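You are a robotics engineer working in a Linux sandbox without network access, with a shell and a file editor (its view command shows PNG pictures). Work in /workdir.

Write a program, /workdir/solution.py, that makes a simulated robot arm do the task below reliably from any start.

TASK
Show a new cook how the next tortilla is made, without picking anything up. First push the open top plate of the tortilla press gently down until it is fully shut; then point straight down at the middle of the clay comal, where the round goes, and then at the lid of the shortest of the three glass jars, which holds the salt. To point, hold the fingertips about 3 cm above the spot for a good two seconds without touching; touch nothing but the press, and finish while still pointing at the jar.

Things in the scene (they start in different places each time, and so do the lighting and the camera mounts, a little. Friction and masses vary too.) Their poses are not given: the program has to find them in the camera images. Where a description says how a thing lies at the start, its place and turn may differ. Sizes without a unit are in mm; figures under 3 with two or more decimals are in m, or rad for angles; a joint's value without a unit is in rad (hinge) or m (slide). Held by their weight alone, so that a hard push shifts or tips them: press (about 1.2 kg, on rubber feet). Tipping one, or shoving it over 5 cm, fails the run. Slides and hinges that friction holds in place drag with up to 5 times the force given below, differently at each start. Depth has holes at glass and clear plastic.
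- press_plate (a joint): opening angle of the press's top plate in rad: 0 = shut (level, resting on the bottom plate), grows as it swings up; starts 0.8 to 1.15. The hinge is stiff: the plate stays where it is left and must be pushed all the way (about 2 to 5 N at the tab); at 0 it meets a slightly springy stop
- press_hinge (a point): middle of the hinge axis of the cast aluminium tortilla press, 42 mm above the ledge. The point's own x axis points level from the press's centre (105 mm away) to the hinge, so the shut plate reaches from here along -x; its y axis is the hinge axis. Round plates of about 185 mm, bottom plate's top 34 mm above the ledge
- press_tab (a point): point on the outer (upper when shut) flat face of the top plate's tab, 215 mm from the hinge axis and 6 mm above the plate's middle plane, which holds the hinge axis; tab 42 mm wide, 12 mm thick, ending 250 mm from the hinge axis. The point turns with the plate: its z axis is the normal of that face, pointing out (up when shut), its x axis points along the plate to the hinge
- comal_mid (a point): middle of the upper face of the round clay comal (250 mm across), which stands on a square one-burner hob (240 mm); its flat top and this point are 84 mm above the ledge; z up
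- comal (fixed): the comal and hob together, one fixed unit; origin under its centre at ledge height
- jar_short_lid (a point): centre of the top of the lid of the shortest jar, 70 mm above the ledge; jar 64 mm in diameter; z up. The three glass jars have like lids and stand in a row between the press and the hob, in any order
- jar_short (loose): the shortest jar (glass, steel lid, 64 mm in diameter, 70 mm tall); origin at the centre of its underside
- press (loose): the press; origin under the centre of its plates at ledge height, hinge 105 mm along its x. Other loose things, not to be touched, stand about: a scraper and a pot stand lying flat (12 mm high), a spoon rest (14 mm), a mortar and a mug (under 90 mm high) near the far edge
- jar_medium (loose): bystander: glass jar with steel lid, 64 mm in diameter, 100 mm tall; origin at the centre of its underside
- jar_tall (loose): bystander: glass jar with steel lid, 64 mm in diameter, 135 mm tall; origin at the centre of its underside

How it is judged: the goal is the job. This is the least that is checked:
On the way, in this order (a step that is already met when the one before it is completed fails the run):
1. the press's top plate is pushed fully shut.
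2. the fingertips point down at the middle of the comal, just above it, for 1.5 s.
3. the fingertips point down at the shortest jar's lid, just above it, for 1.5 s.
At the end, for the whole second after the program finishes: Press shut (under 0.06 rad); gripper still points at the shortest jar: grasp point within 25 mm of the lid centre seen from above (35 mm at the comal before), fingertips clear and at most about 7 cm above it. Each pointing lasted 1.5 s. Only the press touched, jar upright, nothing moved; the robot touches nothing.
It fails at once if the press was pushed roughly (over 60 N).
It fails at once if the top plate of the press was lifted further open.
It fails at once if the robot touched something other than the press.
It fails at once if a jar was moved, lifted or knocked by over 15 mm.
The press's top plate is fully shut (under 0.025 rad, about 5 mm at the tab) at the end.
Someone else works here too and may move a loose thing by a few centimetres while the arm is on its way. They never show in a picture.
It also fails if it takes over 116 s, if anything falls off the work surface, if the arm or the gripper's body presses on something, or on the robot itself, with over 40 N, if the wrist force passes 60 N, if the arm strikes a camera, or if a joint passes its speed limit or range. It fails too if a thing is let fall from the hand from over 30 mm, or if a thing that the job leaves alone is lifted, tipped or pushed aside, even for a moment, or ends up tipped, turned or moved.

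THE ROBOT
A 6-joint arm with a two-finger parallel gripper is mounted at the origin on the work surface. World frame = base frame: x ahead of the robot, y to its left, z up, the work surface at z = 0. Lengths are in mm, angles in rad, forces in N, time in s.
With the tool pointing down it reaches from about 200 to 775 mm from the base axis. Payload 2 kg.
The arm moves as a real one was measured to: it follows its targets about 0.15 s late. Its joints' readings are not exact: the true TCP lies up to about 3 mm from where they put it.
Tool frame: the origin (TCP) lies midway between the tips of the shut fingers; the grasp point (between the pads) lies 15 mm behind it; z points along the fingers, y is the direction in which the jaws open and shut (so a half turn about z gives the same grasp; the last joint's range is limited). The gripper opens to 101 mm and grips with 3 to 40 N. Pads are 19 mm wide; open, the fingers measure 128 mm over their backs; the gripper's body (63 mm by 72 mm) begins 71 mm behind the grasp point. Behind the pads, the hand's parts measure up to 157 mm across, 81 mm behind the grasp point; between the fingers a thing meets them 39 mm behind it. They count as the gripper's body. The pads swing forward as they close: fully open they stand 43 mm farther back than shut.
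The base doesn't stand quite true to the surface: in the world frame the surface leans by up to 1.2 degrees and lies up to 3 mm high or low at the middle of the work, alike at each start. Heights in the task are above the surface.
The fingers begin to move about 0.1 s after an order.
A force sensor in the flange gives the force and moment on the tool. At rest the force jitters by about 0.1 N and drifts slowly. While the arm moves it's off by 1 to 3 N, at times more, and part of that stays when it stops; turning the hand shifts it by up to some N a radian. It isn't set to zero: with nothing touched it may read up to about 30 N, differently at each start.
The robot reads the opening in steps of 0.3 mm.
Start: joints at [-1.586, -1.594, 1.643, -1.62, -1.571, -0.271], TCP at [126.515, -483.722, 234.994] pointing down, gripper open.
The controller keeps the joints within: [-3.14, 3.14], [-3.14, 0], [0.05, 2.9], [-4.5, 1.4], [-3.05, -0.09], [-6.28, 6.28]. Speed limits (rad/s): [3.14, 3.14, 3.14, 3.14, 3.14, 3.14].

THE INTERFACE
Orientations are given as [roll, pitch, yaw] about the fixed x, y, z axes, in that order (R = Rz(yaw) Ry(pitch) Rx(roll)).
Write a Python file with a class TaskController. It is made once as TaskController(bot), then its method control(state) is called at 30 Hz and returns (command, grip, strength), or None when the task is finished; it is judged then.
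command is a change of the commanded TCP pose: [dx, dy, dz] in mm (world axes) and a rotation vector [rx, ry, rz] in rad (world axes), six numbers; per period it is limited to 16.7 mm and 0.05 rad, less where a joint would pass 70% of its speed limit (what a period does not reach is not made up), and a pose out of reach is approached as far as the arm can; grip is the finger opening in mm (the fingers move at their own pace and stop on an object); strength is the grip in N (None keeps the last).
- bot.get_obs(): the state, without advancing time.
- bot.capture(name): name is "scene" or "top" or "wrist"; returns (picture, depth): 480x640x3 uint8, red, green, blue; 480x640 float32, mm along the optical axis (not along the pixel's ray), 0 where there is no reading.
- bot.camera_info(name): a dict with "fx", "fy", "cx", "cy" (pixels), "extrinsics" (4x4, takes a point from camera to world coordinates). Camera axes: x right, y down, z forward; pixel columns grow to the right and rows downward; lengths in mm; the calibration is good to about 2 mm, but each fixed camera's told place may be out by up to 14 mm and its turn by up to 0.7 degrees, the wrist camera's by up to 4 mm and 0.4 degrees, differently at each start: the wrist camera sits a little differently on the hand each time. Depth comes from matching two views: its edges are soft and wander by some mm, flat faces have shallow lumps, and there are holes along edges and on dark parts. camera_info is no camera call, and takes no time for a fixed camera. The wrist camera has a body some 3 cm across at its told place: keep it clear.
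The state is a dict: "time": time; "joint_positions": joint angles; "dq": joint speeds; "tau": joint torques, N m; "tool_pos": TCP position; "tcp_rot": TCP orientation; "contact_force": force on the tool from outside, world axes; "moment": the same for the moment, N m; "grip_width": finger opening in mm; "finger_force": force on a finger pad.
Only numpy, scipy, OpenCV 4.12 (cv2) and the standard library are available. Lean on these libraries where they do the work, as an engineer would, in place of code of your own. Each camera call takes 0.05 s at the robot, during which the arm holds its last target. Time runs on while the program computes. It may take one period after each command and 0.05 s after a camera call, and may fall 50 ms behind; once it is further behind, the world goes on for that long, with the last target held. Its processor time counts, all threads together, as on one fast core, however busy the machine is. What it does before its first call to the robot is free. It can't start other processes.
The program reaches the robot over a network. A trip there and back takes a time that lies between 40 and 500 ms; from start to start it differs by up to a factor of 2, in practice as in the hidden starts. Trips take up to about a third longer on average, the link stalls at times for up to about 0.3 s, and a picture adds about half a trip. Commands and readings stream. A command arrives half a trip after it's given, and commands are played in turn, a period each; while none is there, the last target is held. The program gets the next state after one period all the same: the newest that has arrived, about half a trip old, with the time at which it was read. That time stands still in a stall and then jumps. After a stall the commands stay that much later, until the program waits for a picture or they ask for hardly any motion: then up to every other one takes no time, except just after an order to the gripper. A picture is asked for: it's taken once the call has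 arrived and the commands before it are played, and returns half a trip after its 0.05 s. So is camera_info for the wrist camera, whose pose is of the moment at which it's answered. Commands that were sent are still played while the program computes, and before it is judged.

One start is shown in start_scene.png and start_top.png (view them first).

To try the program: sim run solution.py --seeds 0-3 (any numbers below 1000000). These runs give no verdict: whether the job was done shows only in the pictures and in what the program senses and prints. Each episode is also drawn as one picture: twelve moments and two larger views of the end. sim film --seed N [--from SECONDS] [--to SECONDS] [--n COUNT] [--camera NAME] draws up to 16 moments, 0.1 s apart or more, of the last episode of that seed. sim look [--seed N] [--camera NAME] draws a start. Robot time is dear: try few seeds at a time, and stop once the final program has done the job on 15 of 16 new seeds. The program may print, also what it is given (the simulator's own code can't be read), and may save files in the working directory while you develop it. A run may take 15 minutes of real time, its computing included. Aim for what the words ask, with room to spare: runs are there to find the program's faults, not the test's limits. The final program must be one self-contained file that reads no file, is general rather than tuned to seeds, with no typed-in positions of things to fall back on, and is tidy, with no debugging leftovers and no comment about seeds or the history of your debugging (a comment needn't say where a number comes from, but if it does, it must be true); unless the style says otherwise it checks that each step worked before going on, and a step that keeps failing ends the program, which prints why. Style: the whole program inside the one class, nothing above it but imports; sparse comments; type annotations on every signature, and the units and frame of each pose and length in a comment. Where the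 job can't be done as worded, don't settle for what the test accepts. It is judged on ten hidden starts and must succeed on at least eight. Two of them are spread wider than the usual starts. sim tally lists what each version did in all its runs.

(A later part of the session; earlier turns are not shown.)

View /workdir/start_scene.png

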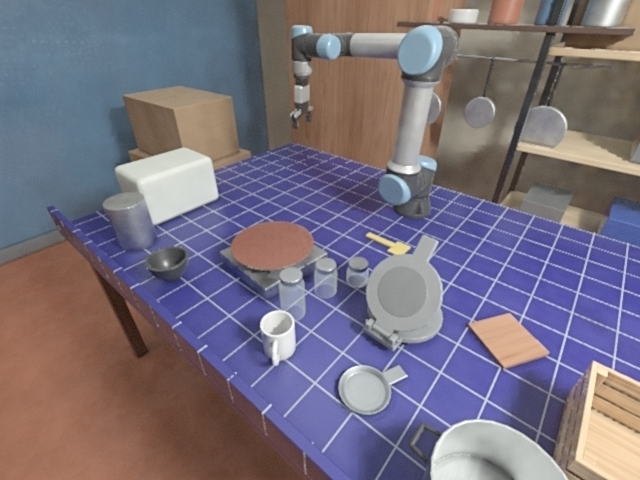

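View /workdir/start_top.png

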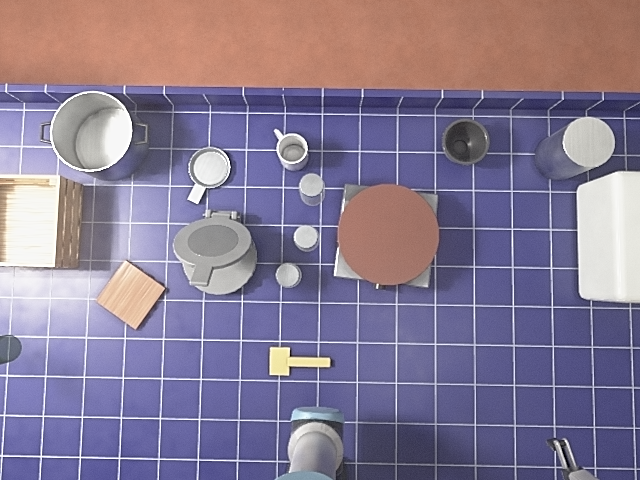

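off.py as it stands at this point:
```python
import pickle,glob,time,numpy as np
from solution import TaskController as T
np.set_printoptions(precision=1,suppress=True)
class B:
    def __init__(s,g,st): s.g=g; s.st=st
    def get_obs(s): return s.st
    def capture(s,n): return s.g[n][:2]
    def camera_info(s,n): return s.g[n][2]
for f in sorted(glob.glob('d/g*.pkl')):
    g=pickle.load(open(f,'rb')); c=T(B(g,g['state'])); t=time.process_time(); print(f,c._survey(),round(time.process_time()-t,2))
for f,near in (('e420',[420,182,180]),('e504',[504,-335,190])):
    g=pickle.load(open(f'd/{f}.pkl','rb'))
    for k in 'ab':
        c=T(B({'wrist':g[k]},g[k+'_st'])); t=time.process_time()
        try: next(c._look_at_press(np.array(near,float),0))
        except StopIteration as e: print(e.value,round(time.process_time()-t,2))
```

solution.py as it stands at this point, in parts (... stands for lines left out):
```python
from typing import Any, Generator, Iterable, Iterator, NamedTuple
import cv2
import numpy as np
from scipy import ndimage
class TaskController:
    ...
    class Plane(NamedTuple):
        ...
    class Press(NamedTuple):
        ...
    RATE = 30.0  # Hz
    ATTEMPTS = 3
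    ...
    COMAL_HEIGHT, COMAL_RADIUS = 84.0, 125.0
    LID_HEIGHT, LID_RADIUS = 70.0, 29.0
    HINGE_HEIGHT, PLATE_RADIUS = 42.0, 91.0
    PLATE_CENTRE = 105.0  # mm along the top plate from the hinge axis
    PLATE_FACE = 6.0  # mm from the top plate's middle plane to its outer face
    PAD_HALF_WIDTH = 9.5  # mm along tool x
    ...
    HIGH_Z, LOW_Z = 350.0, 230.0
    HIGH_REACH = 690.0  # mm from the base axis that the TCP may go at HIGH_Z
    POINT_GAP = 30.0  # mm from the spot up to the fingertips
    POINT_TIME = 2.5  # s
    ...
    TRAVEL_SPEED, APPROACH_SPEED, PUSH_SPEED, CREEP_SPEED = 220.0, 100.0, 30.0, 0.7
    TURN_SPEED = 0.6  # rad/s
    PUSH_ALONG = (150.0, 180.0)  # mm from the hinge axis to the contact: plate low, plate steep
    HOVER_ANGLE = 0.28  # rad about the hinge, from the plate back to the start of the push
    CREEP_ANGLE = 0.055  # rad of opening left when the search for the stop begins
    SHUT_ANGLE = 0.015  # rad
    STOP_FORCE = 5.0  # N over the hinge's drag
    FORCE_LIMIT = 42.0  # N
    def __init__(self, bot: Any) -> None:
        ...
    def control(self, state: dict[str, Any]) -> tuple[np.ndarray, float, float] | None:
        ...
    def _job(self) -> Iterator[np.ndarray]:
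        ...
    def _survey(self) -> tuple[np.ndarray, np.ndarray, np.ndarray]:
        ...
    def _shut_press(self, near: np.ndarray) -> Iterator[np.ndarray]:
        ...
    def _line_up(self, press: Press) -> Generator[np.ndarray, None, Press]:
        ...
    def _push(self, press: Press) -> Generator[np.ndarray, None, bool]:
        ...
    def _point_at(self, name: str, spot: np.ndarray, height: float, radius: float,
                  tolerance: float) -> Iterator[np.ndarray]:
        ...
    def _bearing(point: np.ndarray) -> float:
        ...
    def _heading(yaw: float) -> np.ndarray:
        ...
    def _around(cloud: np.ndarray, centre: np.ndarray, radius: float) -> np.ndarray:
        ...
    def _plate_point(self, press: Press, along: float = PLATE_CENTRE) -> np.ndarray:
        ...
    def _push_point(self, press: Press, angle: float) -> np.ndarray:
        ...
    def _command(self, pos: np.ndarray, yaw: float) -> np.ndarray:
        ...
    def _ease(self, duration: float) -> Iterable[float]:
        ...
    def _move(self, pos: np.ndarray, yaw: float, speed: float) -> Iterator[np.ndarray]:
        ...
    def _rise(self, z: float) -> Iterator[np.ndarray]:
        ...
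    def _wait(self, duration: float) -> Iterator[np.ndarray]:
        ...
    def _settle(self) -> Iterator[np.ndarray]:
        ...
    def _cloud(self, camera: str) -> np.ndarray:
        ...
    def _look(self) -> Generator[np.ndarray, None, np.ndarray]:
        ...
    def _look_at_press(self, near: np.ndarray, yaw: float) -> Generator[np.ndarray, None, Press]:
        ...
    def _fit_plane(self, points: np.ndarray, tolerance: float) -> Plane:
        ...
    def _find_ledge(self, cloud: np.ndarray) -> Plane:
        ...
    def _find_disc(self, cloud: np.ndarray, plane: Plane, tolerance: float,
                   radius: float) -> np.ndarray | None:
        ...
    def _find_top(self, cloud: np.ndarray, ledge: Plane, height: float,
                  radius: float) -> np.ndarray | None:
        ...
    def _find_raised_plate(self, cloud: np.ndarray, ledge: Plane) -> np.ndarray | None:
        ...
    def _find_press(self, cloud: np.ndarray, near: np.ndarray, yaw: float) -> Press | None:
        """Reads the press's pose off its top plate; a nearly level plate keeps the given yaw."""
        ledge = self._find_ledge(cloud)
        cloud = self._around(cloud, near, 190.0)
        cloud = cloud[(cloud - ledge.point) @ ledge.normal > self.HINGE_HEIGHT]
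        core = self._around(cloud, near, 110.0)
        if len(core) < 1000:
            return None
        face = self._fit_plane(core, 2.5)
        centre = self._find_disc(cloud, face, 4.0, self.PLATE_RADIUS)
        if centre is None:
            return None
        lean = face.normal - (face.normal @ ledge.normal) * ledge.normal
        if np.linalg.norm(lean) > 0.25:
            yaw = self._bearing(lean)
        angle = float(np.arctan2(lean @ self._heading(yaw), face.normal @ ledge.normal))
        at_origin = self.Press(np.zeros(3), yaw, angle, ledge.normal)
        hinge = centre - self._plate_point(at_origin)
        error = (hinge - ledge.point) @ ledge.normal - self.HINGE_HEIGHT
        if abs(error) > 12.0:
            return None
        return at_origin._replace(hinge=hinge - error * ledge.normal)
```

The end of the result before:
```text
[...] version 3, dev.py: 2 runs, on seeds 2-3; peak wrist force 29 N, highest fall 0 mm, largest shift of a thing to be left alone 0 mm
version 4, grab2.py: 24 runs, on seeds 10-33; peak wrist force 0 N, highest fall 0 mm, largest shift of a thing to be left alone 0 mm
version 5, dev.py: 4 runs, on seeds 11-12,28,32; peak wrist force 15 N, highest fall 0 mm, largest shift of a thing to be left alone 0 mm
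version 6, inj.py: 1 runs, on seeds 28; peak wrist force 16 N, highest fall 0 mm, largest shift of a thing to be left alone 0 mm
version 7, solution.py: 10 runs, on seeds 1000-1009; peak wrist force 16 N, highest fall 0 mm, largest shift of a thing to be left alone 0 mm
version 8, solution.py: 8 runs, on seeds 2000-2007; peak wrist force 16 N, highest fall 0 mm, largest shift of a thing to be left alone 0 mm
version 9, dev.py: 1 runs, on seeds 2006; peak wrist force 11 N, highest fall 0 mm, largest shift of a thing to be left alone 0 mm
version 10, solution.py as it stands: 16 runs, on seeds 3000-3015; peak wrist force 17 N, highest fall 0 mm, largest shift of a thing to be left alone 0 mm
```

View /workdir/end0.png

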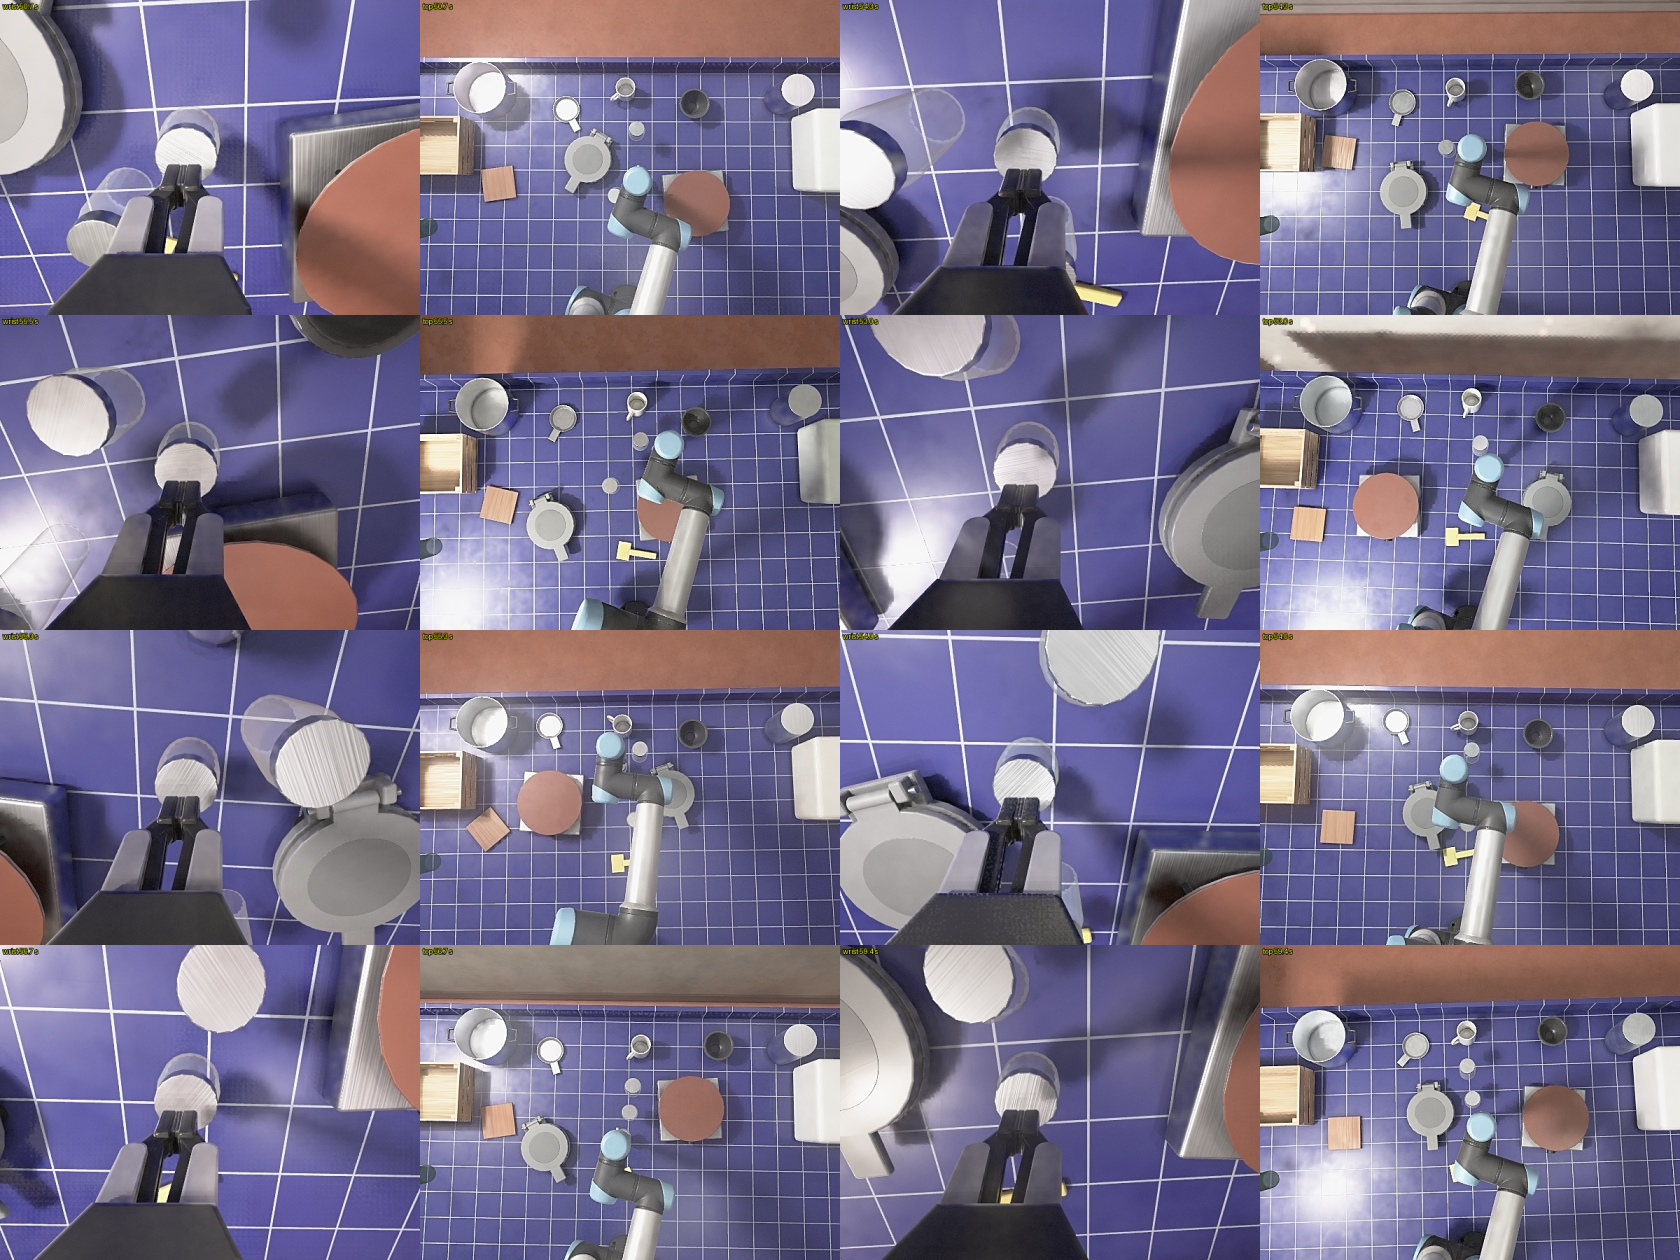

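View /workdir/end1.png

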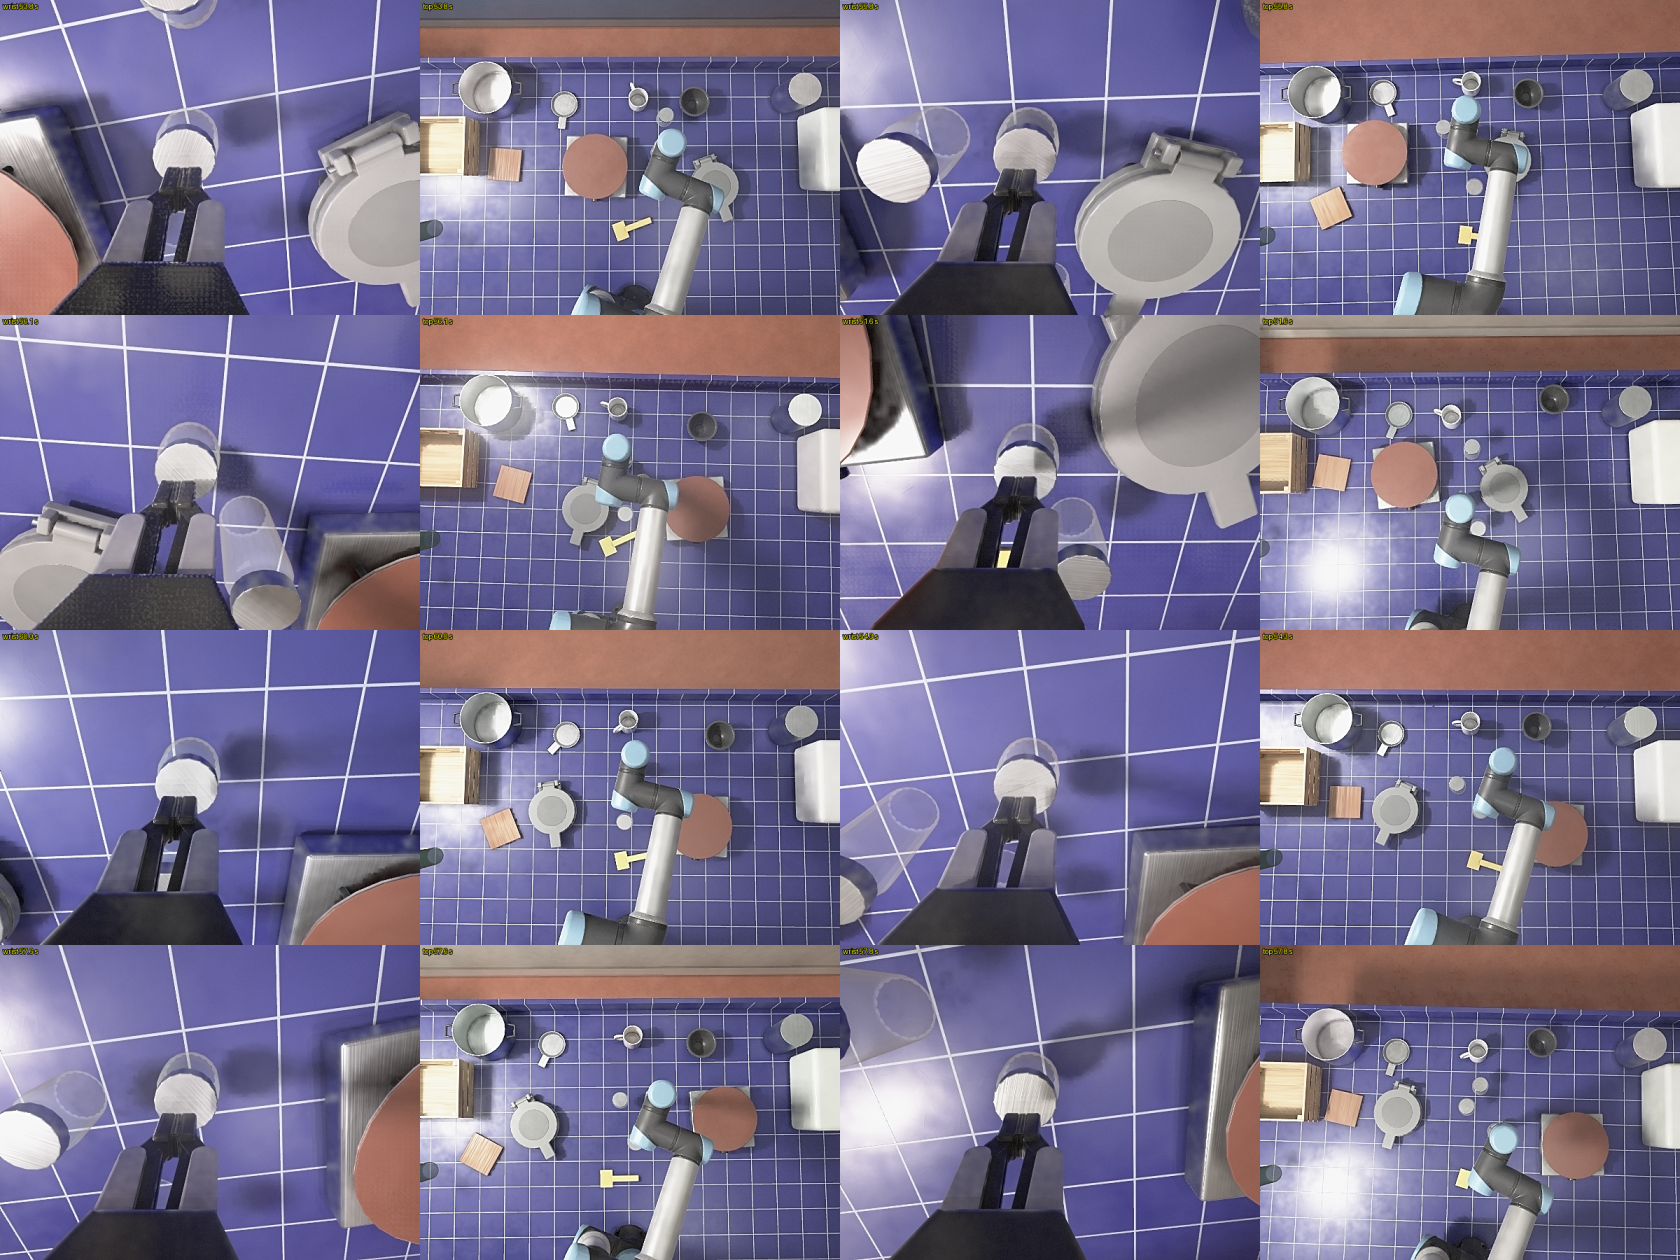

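```bash
cd /workdir; for s in 3007 3008 3013; do sim film --seed $s --from 0 --to 11 --n 4 --camera scene; done | awk '{print $2}' > fl.txt; python3 -c "
import cv2,numpy as np
ims=[cv2.imread(l.strip()) for l in open('fl.txt')]; print([i.shape for i in ims]); cv2.imwrite('m.png',np.vstack(ims))"
```

View /workdir/m.png

```text
[(900, 1200, 3), (900, 1200, 3), (900, 1200, 3)]
```

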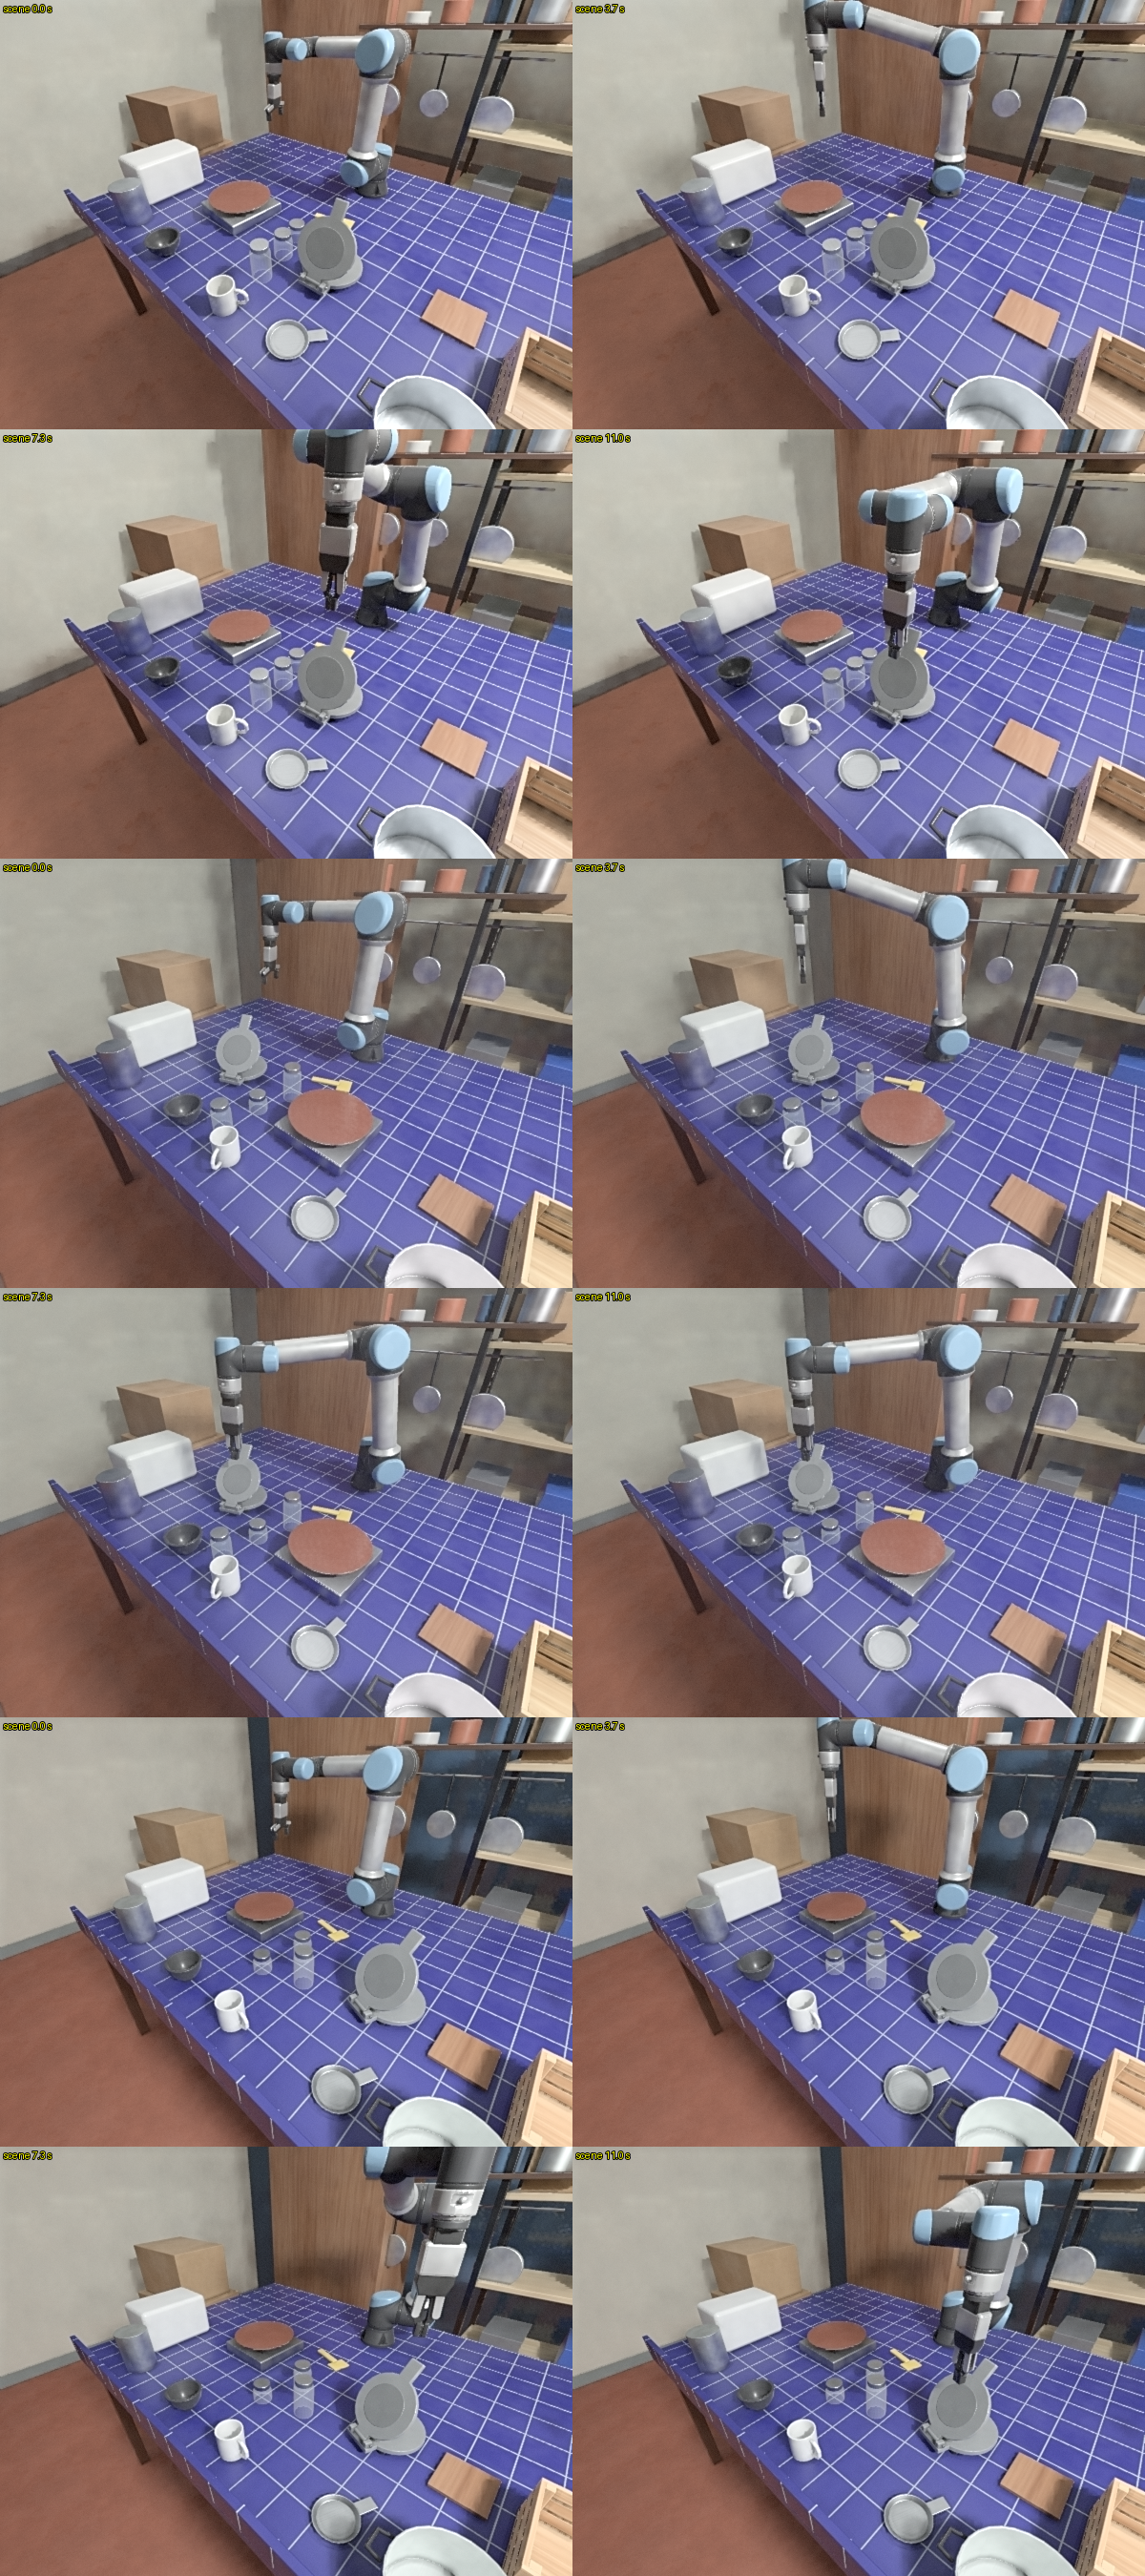

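```bash
cd /workdir; cat > off5.py <<'E'
import pickle,glob,sys,numpy as np,cv2
from solution import TaskController as T
np.set_printoptions(precision=1,suppress=True)
class B:
    def __init__(s,p): s.p=p
    def get_obs(s): return s.p[4]
    def capture(s,n): return s.p[1:3]
    def camera_info(s,n): return s.p[3]
f2=cv2.filter2D; sc=[]; G=[]
def ff(*a,**k):
    r=f2(*a,**k); sc.append(round(float(r.max()),2)); G.append(cv2.resize(cv2.copyMakeBorder(a[0],0,200,0,200,0)[:160,:160],None,fx=2,fy=2,interpolation=0)); return r
cv2.filter2D=ff
class U(T):
    def _find_disc(s,*a):
        s.c=super()._find_disc(*a); return s.c
for f in sorted(glob.glob('d/r_*.pkl')):
    L=pickle.load(open(f,'rb')); pr=T.Press(*L['ev'][0][1]); print(f)
    for j,p in enumerate(L['pics'][1:3]):
        c=U(B(p))
        try: next(c._look_at_press(c._plate_point(pr),pr.yaw))
        except StopIteration as e:
            q=e.value; print('  ',j,q.hinge,'%.3f'%q.angle,'hinge height error %.1f'%((c.c-c._plate_point(q))@q.up),sc[-1])
cv2.imwrite('m.png',255*np.vstack([np.hstack(G[0::2]),np.hstack(G[1::2])]))
E
python3 off5.py
```

View /workdir/m.png

```text
d/r_428_367.pkl
   0 [511.3 320.7  45.9] 0.959 hinge height error 3.0 0.83
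   1 [519.3 318.4  46. ] 0.961 hinge height error -7.9 0.74
d/r_445_-352.pkl
   0 [ 517.5 -414.8   35.4] 1.017 hinge height error -0.3 0.81
   1 [ 521.2 -417.5   35.8] 1.017 hinge height error -7.1 0.75
d/r_507_-104.pkl
   0 [ 583.8 -109.2   39.5] 1.074 hinge height error -1.3 0.81
   1 [ 586.  -110.1   39.1] 1.074 hinge height error -6.2 0.77
d/r_514_-327.pkl
   0 [ 561.7 -357.3   33. ] 1.102 hinge height error 3.1 0.81
   1 [ 564.2 -361.8   34.5] 1.103 hinge height error -5.1 0.71
d/r_540_313.pkl
   0 [601.4 315.   45.1] 1.103 hinge height error 3.8 0.82
   1 [609.1 315.2  45.3] 1.102 hinge height error -8.3 0.72
[ WARN:0@0.552] global loadsave.cpp:1063 imwrite_ Unsupported depth image for selected encoder is fallbacked to CV_8U.
```

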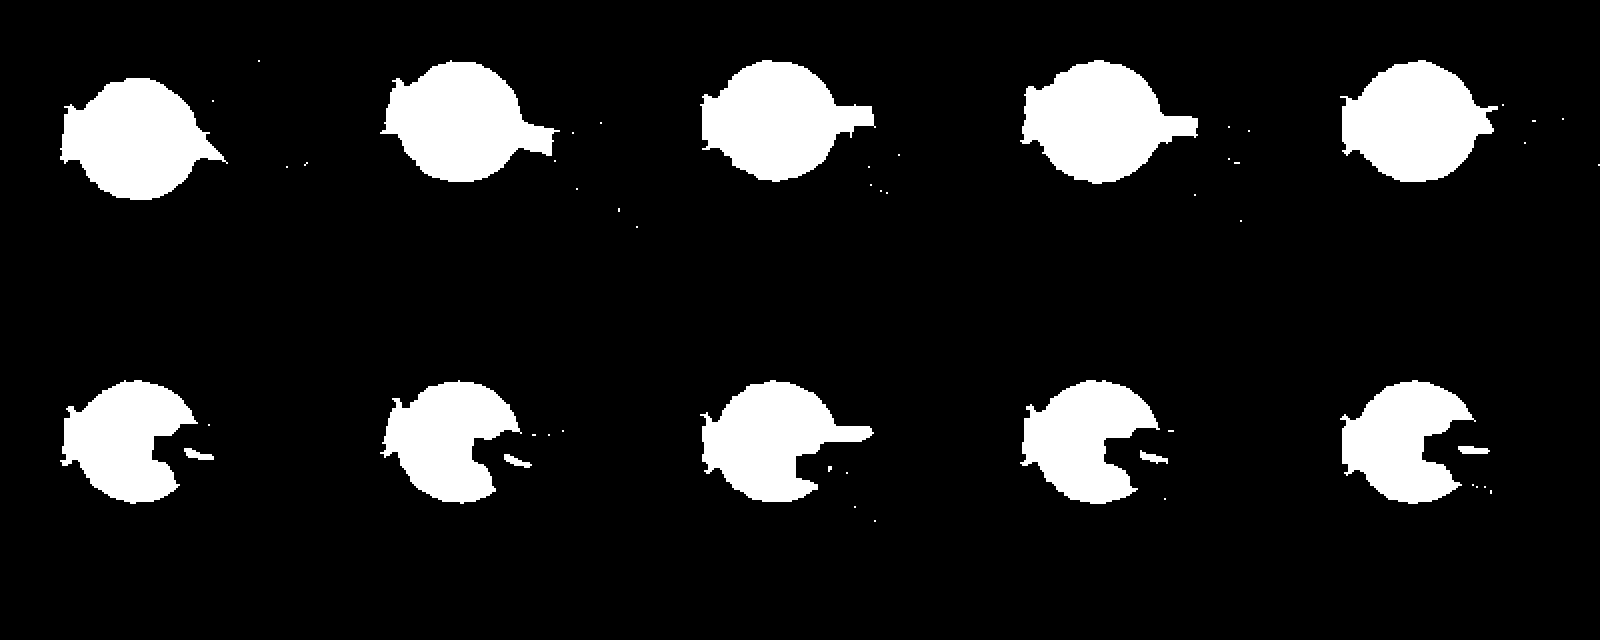

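```bash
cd /workdir; python3 - <<'E'
s=open('solution.py').read()
i=s.index("        if np.linalg.norm(lean) > 0.25:")
s=s[:i]+'''        raised = np.linalg.norm(lean) > 0.3
        if raised:
            yaw = self._bearing(lean)
        angle = float(np.arctan2(lean @ self._heading(yaw), face.normal @ ledge.normal))
        at_origin = self.Press(np.zeros(3), yaw, angle, ledge.normal)
        hinge = centre - self._plate_point(at_origin)
        error = (hinge - ledge.point) @ ledge.normal - self.HINGE_HEIGHT
        if abs(error) > 25.0:
            return None
        # A raised plate's plane is measured better than its outline, so correct within the plane.
        uphill = ledge.normal - np.cos(angle) * face.normal if raised else ledge.normal
        return at_origin._replace(hinge=hinge - error * uphill / (uphill @ ledge.normal))
'''
open('solution.py','w').write(s)
E
awk 'length>100' solution.py; python3 off5.py 2>/dev/null; python3 off.py | tail -4
```

```text
d/r_428_367.pkl
   0 [513.3 320.2  45.8] 0.959 hinge height error 3.0 0.83
   1 [514.  319.9  46.1] 0.961 hinge height error -7.9 0.74
d/r_445_-352.pkl
   0 [ 517.4 -414.6   35.4] 1.017 hinge height error -0.3 0.81
   1 [ 518.  -414.5   35.9] 1.017 hinge height error -7.1 0.75
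d/r_507_-104.pkl
   0 [ 583.1 -109.2   39.5] 1.074 hinge height error -1.3 0.81
   1 [ 582.7 -110.2   39.1] 1.074 hinge height error -6.2 0.77
d/r_514_-327.pkl
   0 [ 563.1 -358.    32.9] 1.102 hinge height error 3.1 0.81
   1 [ 561.9 -360.7   34.6] 1.103 hinge height error -5.1 0.71
d/r_540_313.pkl
   0 [603.3 315.2  45. ] 1.103 hinge height error 3.8 0.82
   1 [605.  314.8  45.4] 1.102 hinge height error -8.3 0.72
Press(hinge=array([546.3, 208.5,  46.1]), yaw=0.2988439497227222, angle=0.8058830367101277, up=array([ 0., -0.,  1.])) 0.13
Press(hinge=array([546.8, 207.9,  46.3]), yaw=0.2979264070875535, angle=0.8086557537554262, up=array([ 0., -0.,  1.])) 0.12
Press(hinge=array([ 557.4, -393.2,   35.3]), yaw=-0.6401868849606767, angle=1.0277107441022273, up=array([ 0., -0.,  1.])) 0.14
Press(hinge=array([ 557.5, -392.7,   35.8]), yaw=-0.6445327423230177, angle=1.0291373292520836, up=array([ 0., -0.,  1.])) 0.14
```

```bash
cd /workdir; for r in 4000-4003 4004-4007 4008-4011 4012-4015; do sim run solution.py --seeds $r | grep -v -e drawn -e printed | tee last.txt | sed 's/(forces smoothed.*limit)//'; grep -q -e 'Gave up' -e Traceback last.txt && break; done; sim tally | tail -2
python3 - <<'E'
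import cv2,glob,numpy as np
ims=[]
for s in range(4000,4016):
    im=cv2.imread(sorted(glob.glob(f'pics/film_*_{s}.png'))[-1]); ims.append(cv2.resize(im[675:],None,fx=.6,fy=.6,interpolation=cv2.INTER_AREA))
cv2.imwrite('end0.png',np.vstack([np.hstack(ims[i:i+2]) for i in range(0,16,2)]))
E
```

View /workdir/end0.png

```text
seed 4000: ran (52.33 s, 0.12 s of it while the program computed)
  peaks : {'wrist_N': 12.8, 'joint_speed': 0.22}
    Pushed: stop felt True, plate seen at 0.004 rad.
    Pointed at the comal: 0 mm aside, 29 mm above.
    Pointed at the shortest jar: 2 mm aside, 29 mm above.
    Done: press shut, comal shown, pointing at the shortest jar.
seed 4001: ran (54.13 s, 0.07 s of it while the program computed)
  peaks : {'wrist_N': 13.51, 'joint_speed': 0.25}
    Pushed: stop felt True, plate seen at 0.002 rad.
    Pointed at the comal: 1 mm aside, 30 mm above.
    Pointed at the shortest jar: 1 mm aside, 30 mm above.
    Done: press shut, comal shown, pointing at the shortest jar.
seed 4002: ran (56.5 s, 0.06 s of it while the program computed)
  peaks : {'wrist_N': 13.35, 'joint_speed': 0.21}
    Pushed: stop felt True, plate seen at 0.002 rad.
    Pointed at the comal: 1 mm aside, 30 mm above.
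    Pointed at the shortest jar: 1 mm aside, 30 mm above.
    Done: press shut, comal shown, pointing at the shortest jar.
seed 4003: ran (46.62 s, 0.12 s of it while the program computed)
  peaks : {'wrist_N': 12.25, 'joint_speed': 0.22}
    Pushed: stop felt True, plate seen at 0.002 rad.
    Pointed at the comal: 0 mm aside, 29 mm above.
    Pointed at the shortest jar: 1 mm aside, 29 mm above.
    Done: press shut, comal shown, pointing at the shortest jar.
4 run
seed 4004: ran (55.64 s, 0.07 s of it while the program computed)
  peaks : {'wrist_N': 17.42, 'joint_speed': 0.21}
    Pushed: stop felt True, plate seen at 0.005 rad.
    Pointed at the comal: 1 mm aside, 30 mm above.
    Pointed at the shortest jar: 1 mm aside, 30 mm above.
    Done: press shut, comal shown, pointing at the shortest jar.
seed 4005: ran (48.79 s, 0.12 s of it while the program computed)
  peaks : {'wrist_N': 13.79, 'joint_speed': 0.19}
    Pushed: stop felt True, plate seen at 0.001 rad.
    Pointed at the comal: 3 mm aside, 29 mm above.
    Pointed at the shortest jar: 3 mm aside, 29 mm above.
    Done: press shut, comal shown, pointing at the shortest jar.
seed 4006: ran (46.46 s, 0.07 s of it while the program computed)
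  peaks : {'wrist_N': 13.56, 'joint_speed': 0.24}
    Pushed: stop felt True, plate seen at 0.001 rad.
    Pointed at the comal: 2 mm aside, 29 mm above.
    Pointed at the shortest jar: 0 mm aside, 29 mm above.
    Done: press shut, comal shown, pointing at the shortest jar.
seed 4007: ran (48.86 s, 0.12 s of it while the program computed)
  peaks : {'wrist_N': 16.03, 'joint_speed': 0.24}
    Pushed: stop felt True, plate seen at 0.002 rad.
    Pointed at the comal: 0 mm aside, 30 mm above.
    Pointed at the shortest jar: 1 mm aside, 30 mm above.
    Done: press shut, comal shown, pointing at the shortest jar.
4 run
seed 4008: ran (52.9 s, 0.07 s of it while the program computed)
  peaks : {'wrist_N': 13.75, 'joint_speed': 0.21}
    Pushed: stop felt True, plate seen at 0.002 rad.
    Pointed at the comal: 1 mm aside, 30 mm above.
    Pointed at the shortest jar: 1 mm aside, 30 mm above.
    Done: press shut, comal shown, pointing at the shortest jar.
seed 4009: ran (56.44 s, 0.07 s of it while the program computed)
  peaks : {'wrist_N': 15.24, 'joint_speed': 0.24}
    Pushed: stop felt True, plate seen at 0.002 rad.
    Pointed at the comal: 1 mm aside, 31 mm above.
    Pointed at the shortest jar: 1 mm aside, 31 mm above.
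    Done: press shut, comal shown, pointing at the shortest jar.
seed 4010: ran (55.55 s, 0.12 s of it while the program computed)
  peaks : {'wrist_N': 14.73, 'joint_speed': 0.24}
    Pushed: stop felt True, plate seen at 0.004 rad.
    Pointed at the comal: 3 mm aside, 29 mm above.
    Pointed at the shortest jar: 1 mm aside, 29 mm above.
    Done: press shut, comal shown, pointing at the shortest jar.
seed 4011: ran (53.01 s, 0.07 s of it while the program computed)
  peaks : {'wrist_N': 12.3, 'joint_speed': 0.24}
    Pushed: stop felt True, plate seen at 0.002 rad.
    Pointed at the comal: 1 mm aside, 31 mm above.
    Pointed at the shortest jar: 0 mm aside, 31 mm above.
    Done: press shut, comal shown, pointing at the shortest jar.
4 run
seed 4012: ran (47.67 s, 0.12 s of it while the program computed)
  peaks : {'wrist_N': 13.05, 'joint_speed': 0.2}
    Pushed: stop felt True, plate seen at 0.004 rad.
    Pointed at the comal: 1 mm aside, 30 mm above.
    Pointed at the shortest jar: 0 mm aside, 30 mm above.
    Done: press shut, comal shown, pointing at the shortest jar.
seed 4013: ran (52.61 s, 0.07 s of it while the program computed)
  peaks : {'wrist_N': 11.66, 'joint_speed': 0.22}
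    Pushed: stop felt True, plate seen at 0.003 rad.
    Pointed at the comal: 1 mm aside, 29 mm above.
    Pointed at the shortest jar: 2 mm aside, 29 mm above.
    Done: press shut, comal shown, pointing at the shortest jar.
seed 4014: ran (48.61 s, 0.07 s of it while the program computed)
  peaks : {'wrist_N': 14.91, 'joint_speed': 0.23}
    Pushed: stop felt True, plate seen at 0.002 rad.
    Pointed at the comal: 3 mm aside, 29 mm above.
    Pointed at the shortest jar: 0 mm aside, 29 mm above.
    Done: press shut, comal shown, pointing at the shortest jar.
seed 4015: ran (49.15 s, 0.07 s of it while the program computed)
  peaks : {'wrist_N': 12.08, 'joint_speed': 0.21}
    Pushed: stop felt True, plate seen at 0.003 rad.
    Pointed at the comal: 1 mm aside, 29 mm above.
    Pointed at the shortest jar: 2 mm aside, 29 mm above.
    Done: press shut, comal shown, pointing at the shortest jar.
4 run
version 10, solution.py: 16 runs, on seeds 3000-3015; peak wrist force 17 N, highest fall 0 mm, largest shift of a thing to be left alone 0 mm
version 11, solution.py as it stands: 16 runs, on seeds 4000-4015; peak wrist force 17 N, highest fall 0 mm, largest shift of a thing to be left alone 0 mm
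```

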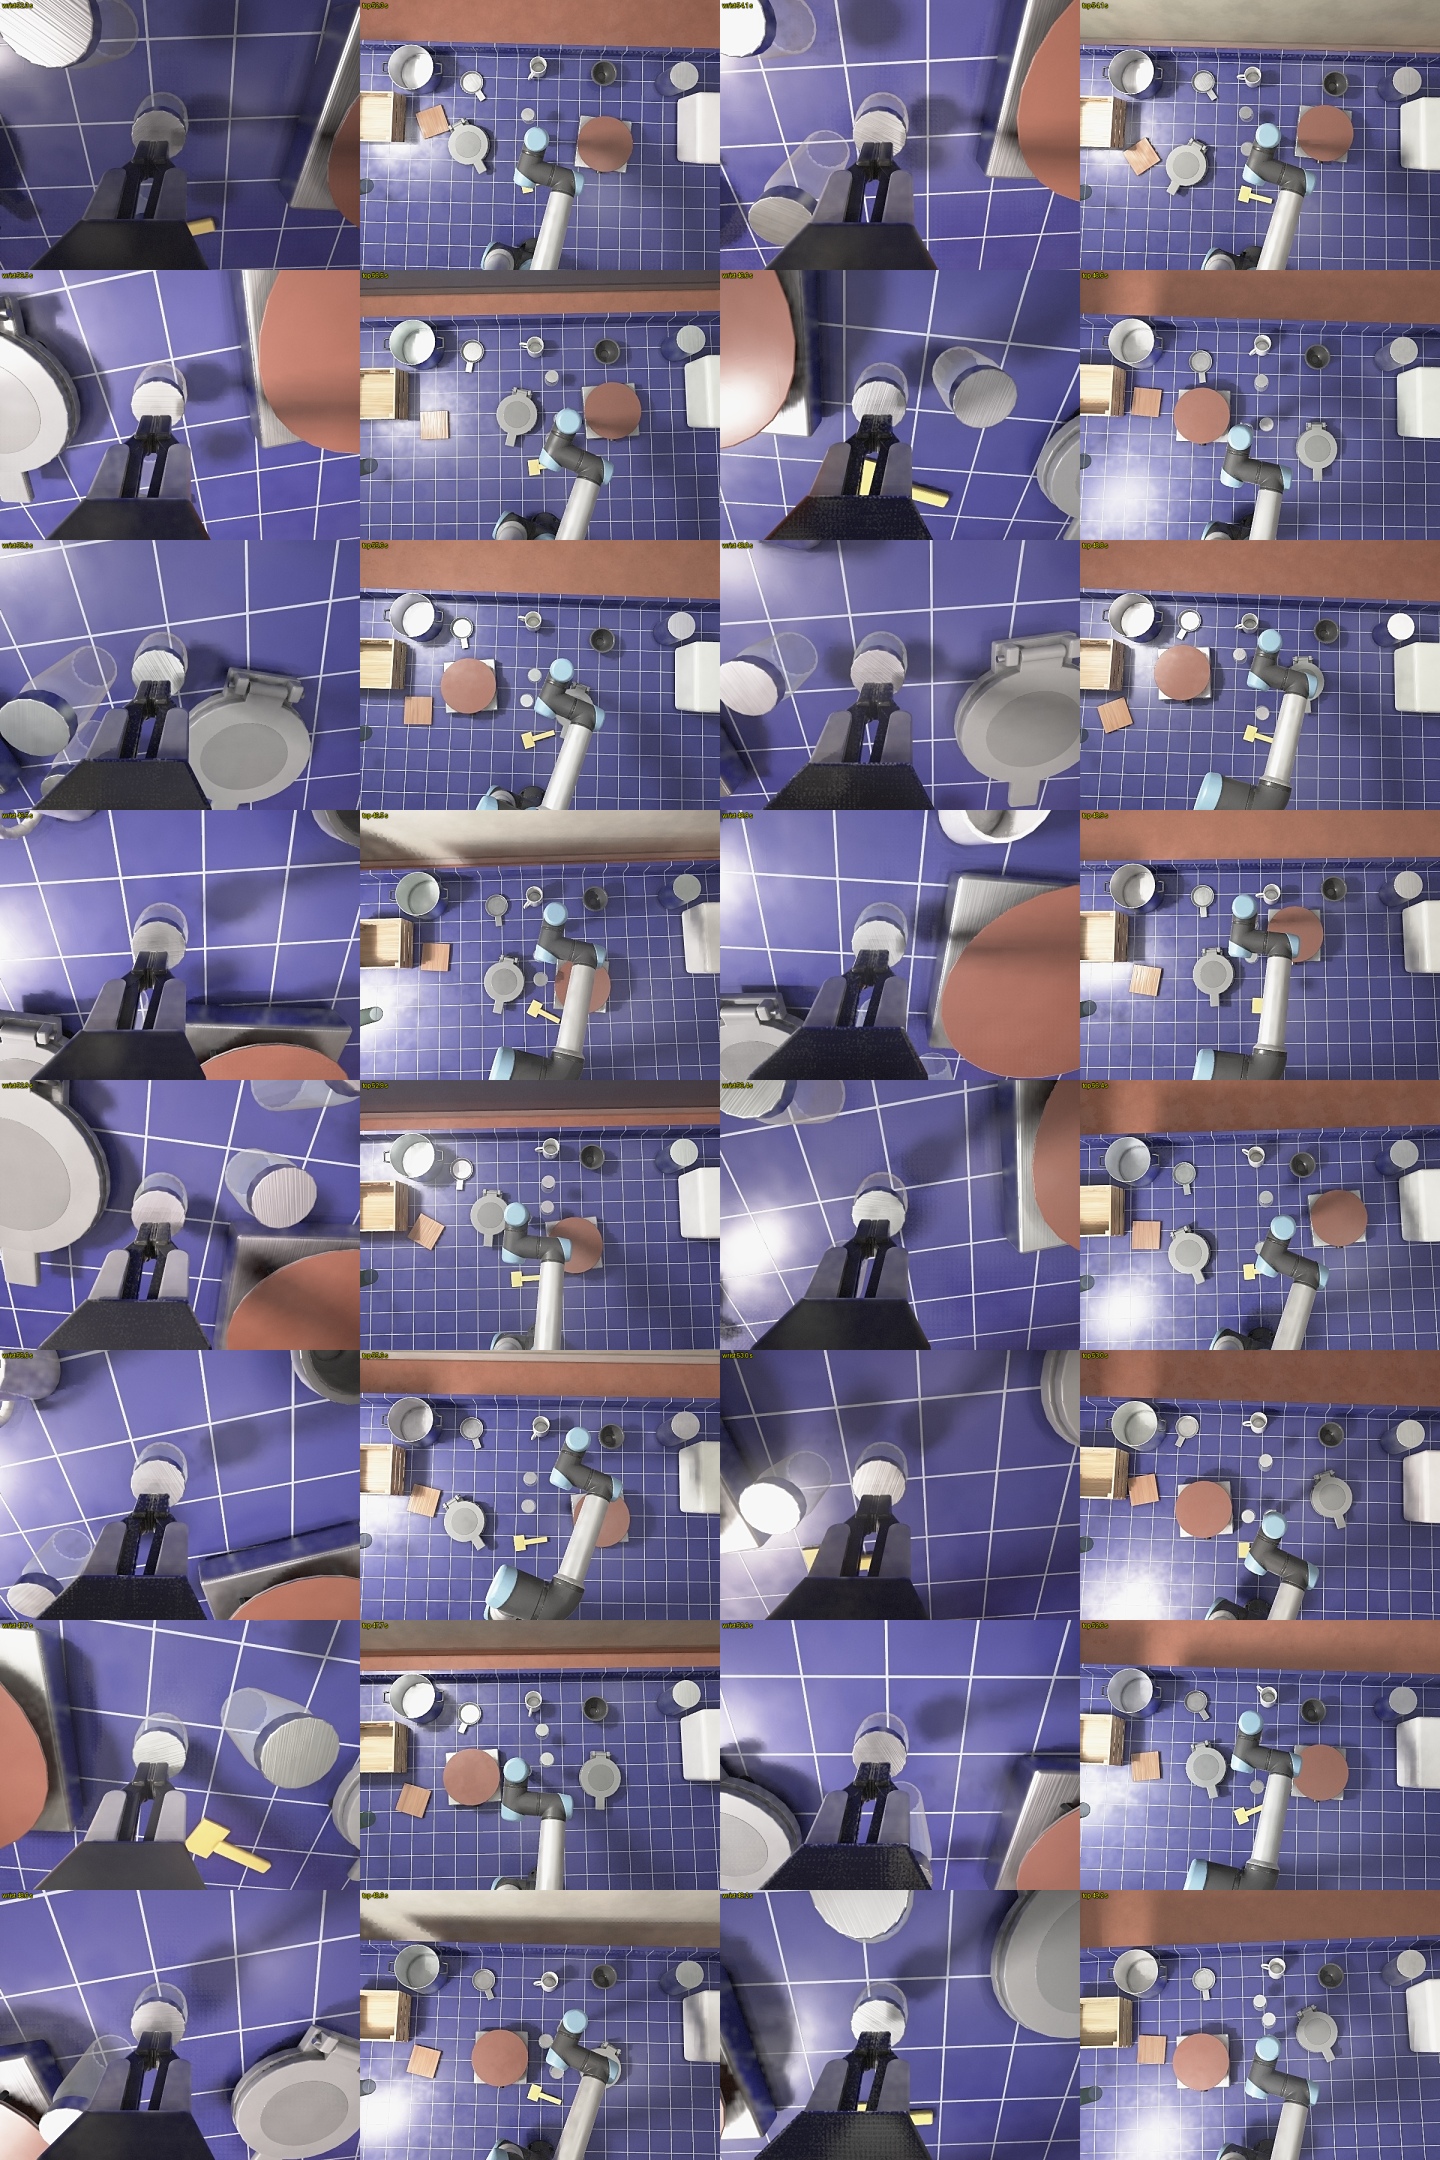

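```bash
cd /workdir; rm -rf d __pycache__ an0.py an1.py dev.py ex1.py fl.py fl.txt grab.py grab2.py inj.py off*.py viz.py wrap.txt last.txt m.png m2.png end0.png end1.png; ls; sim tally | tail -1
```

```text
pics
solution.py
start_scene.png
start_top.png
version 11, solution.py as it stands: 16 runs, on seeds 4000-4015; peak wrist force 17 N, highest fall 0 mm, largest shift of a thing to be left alone 0 mm
```

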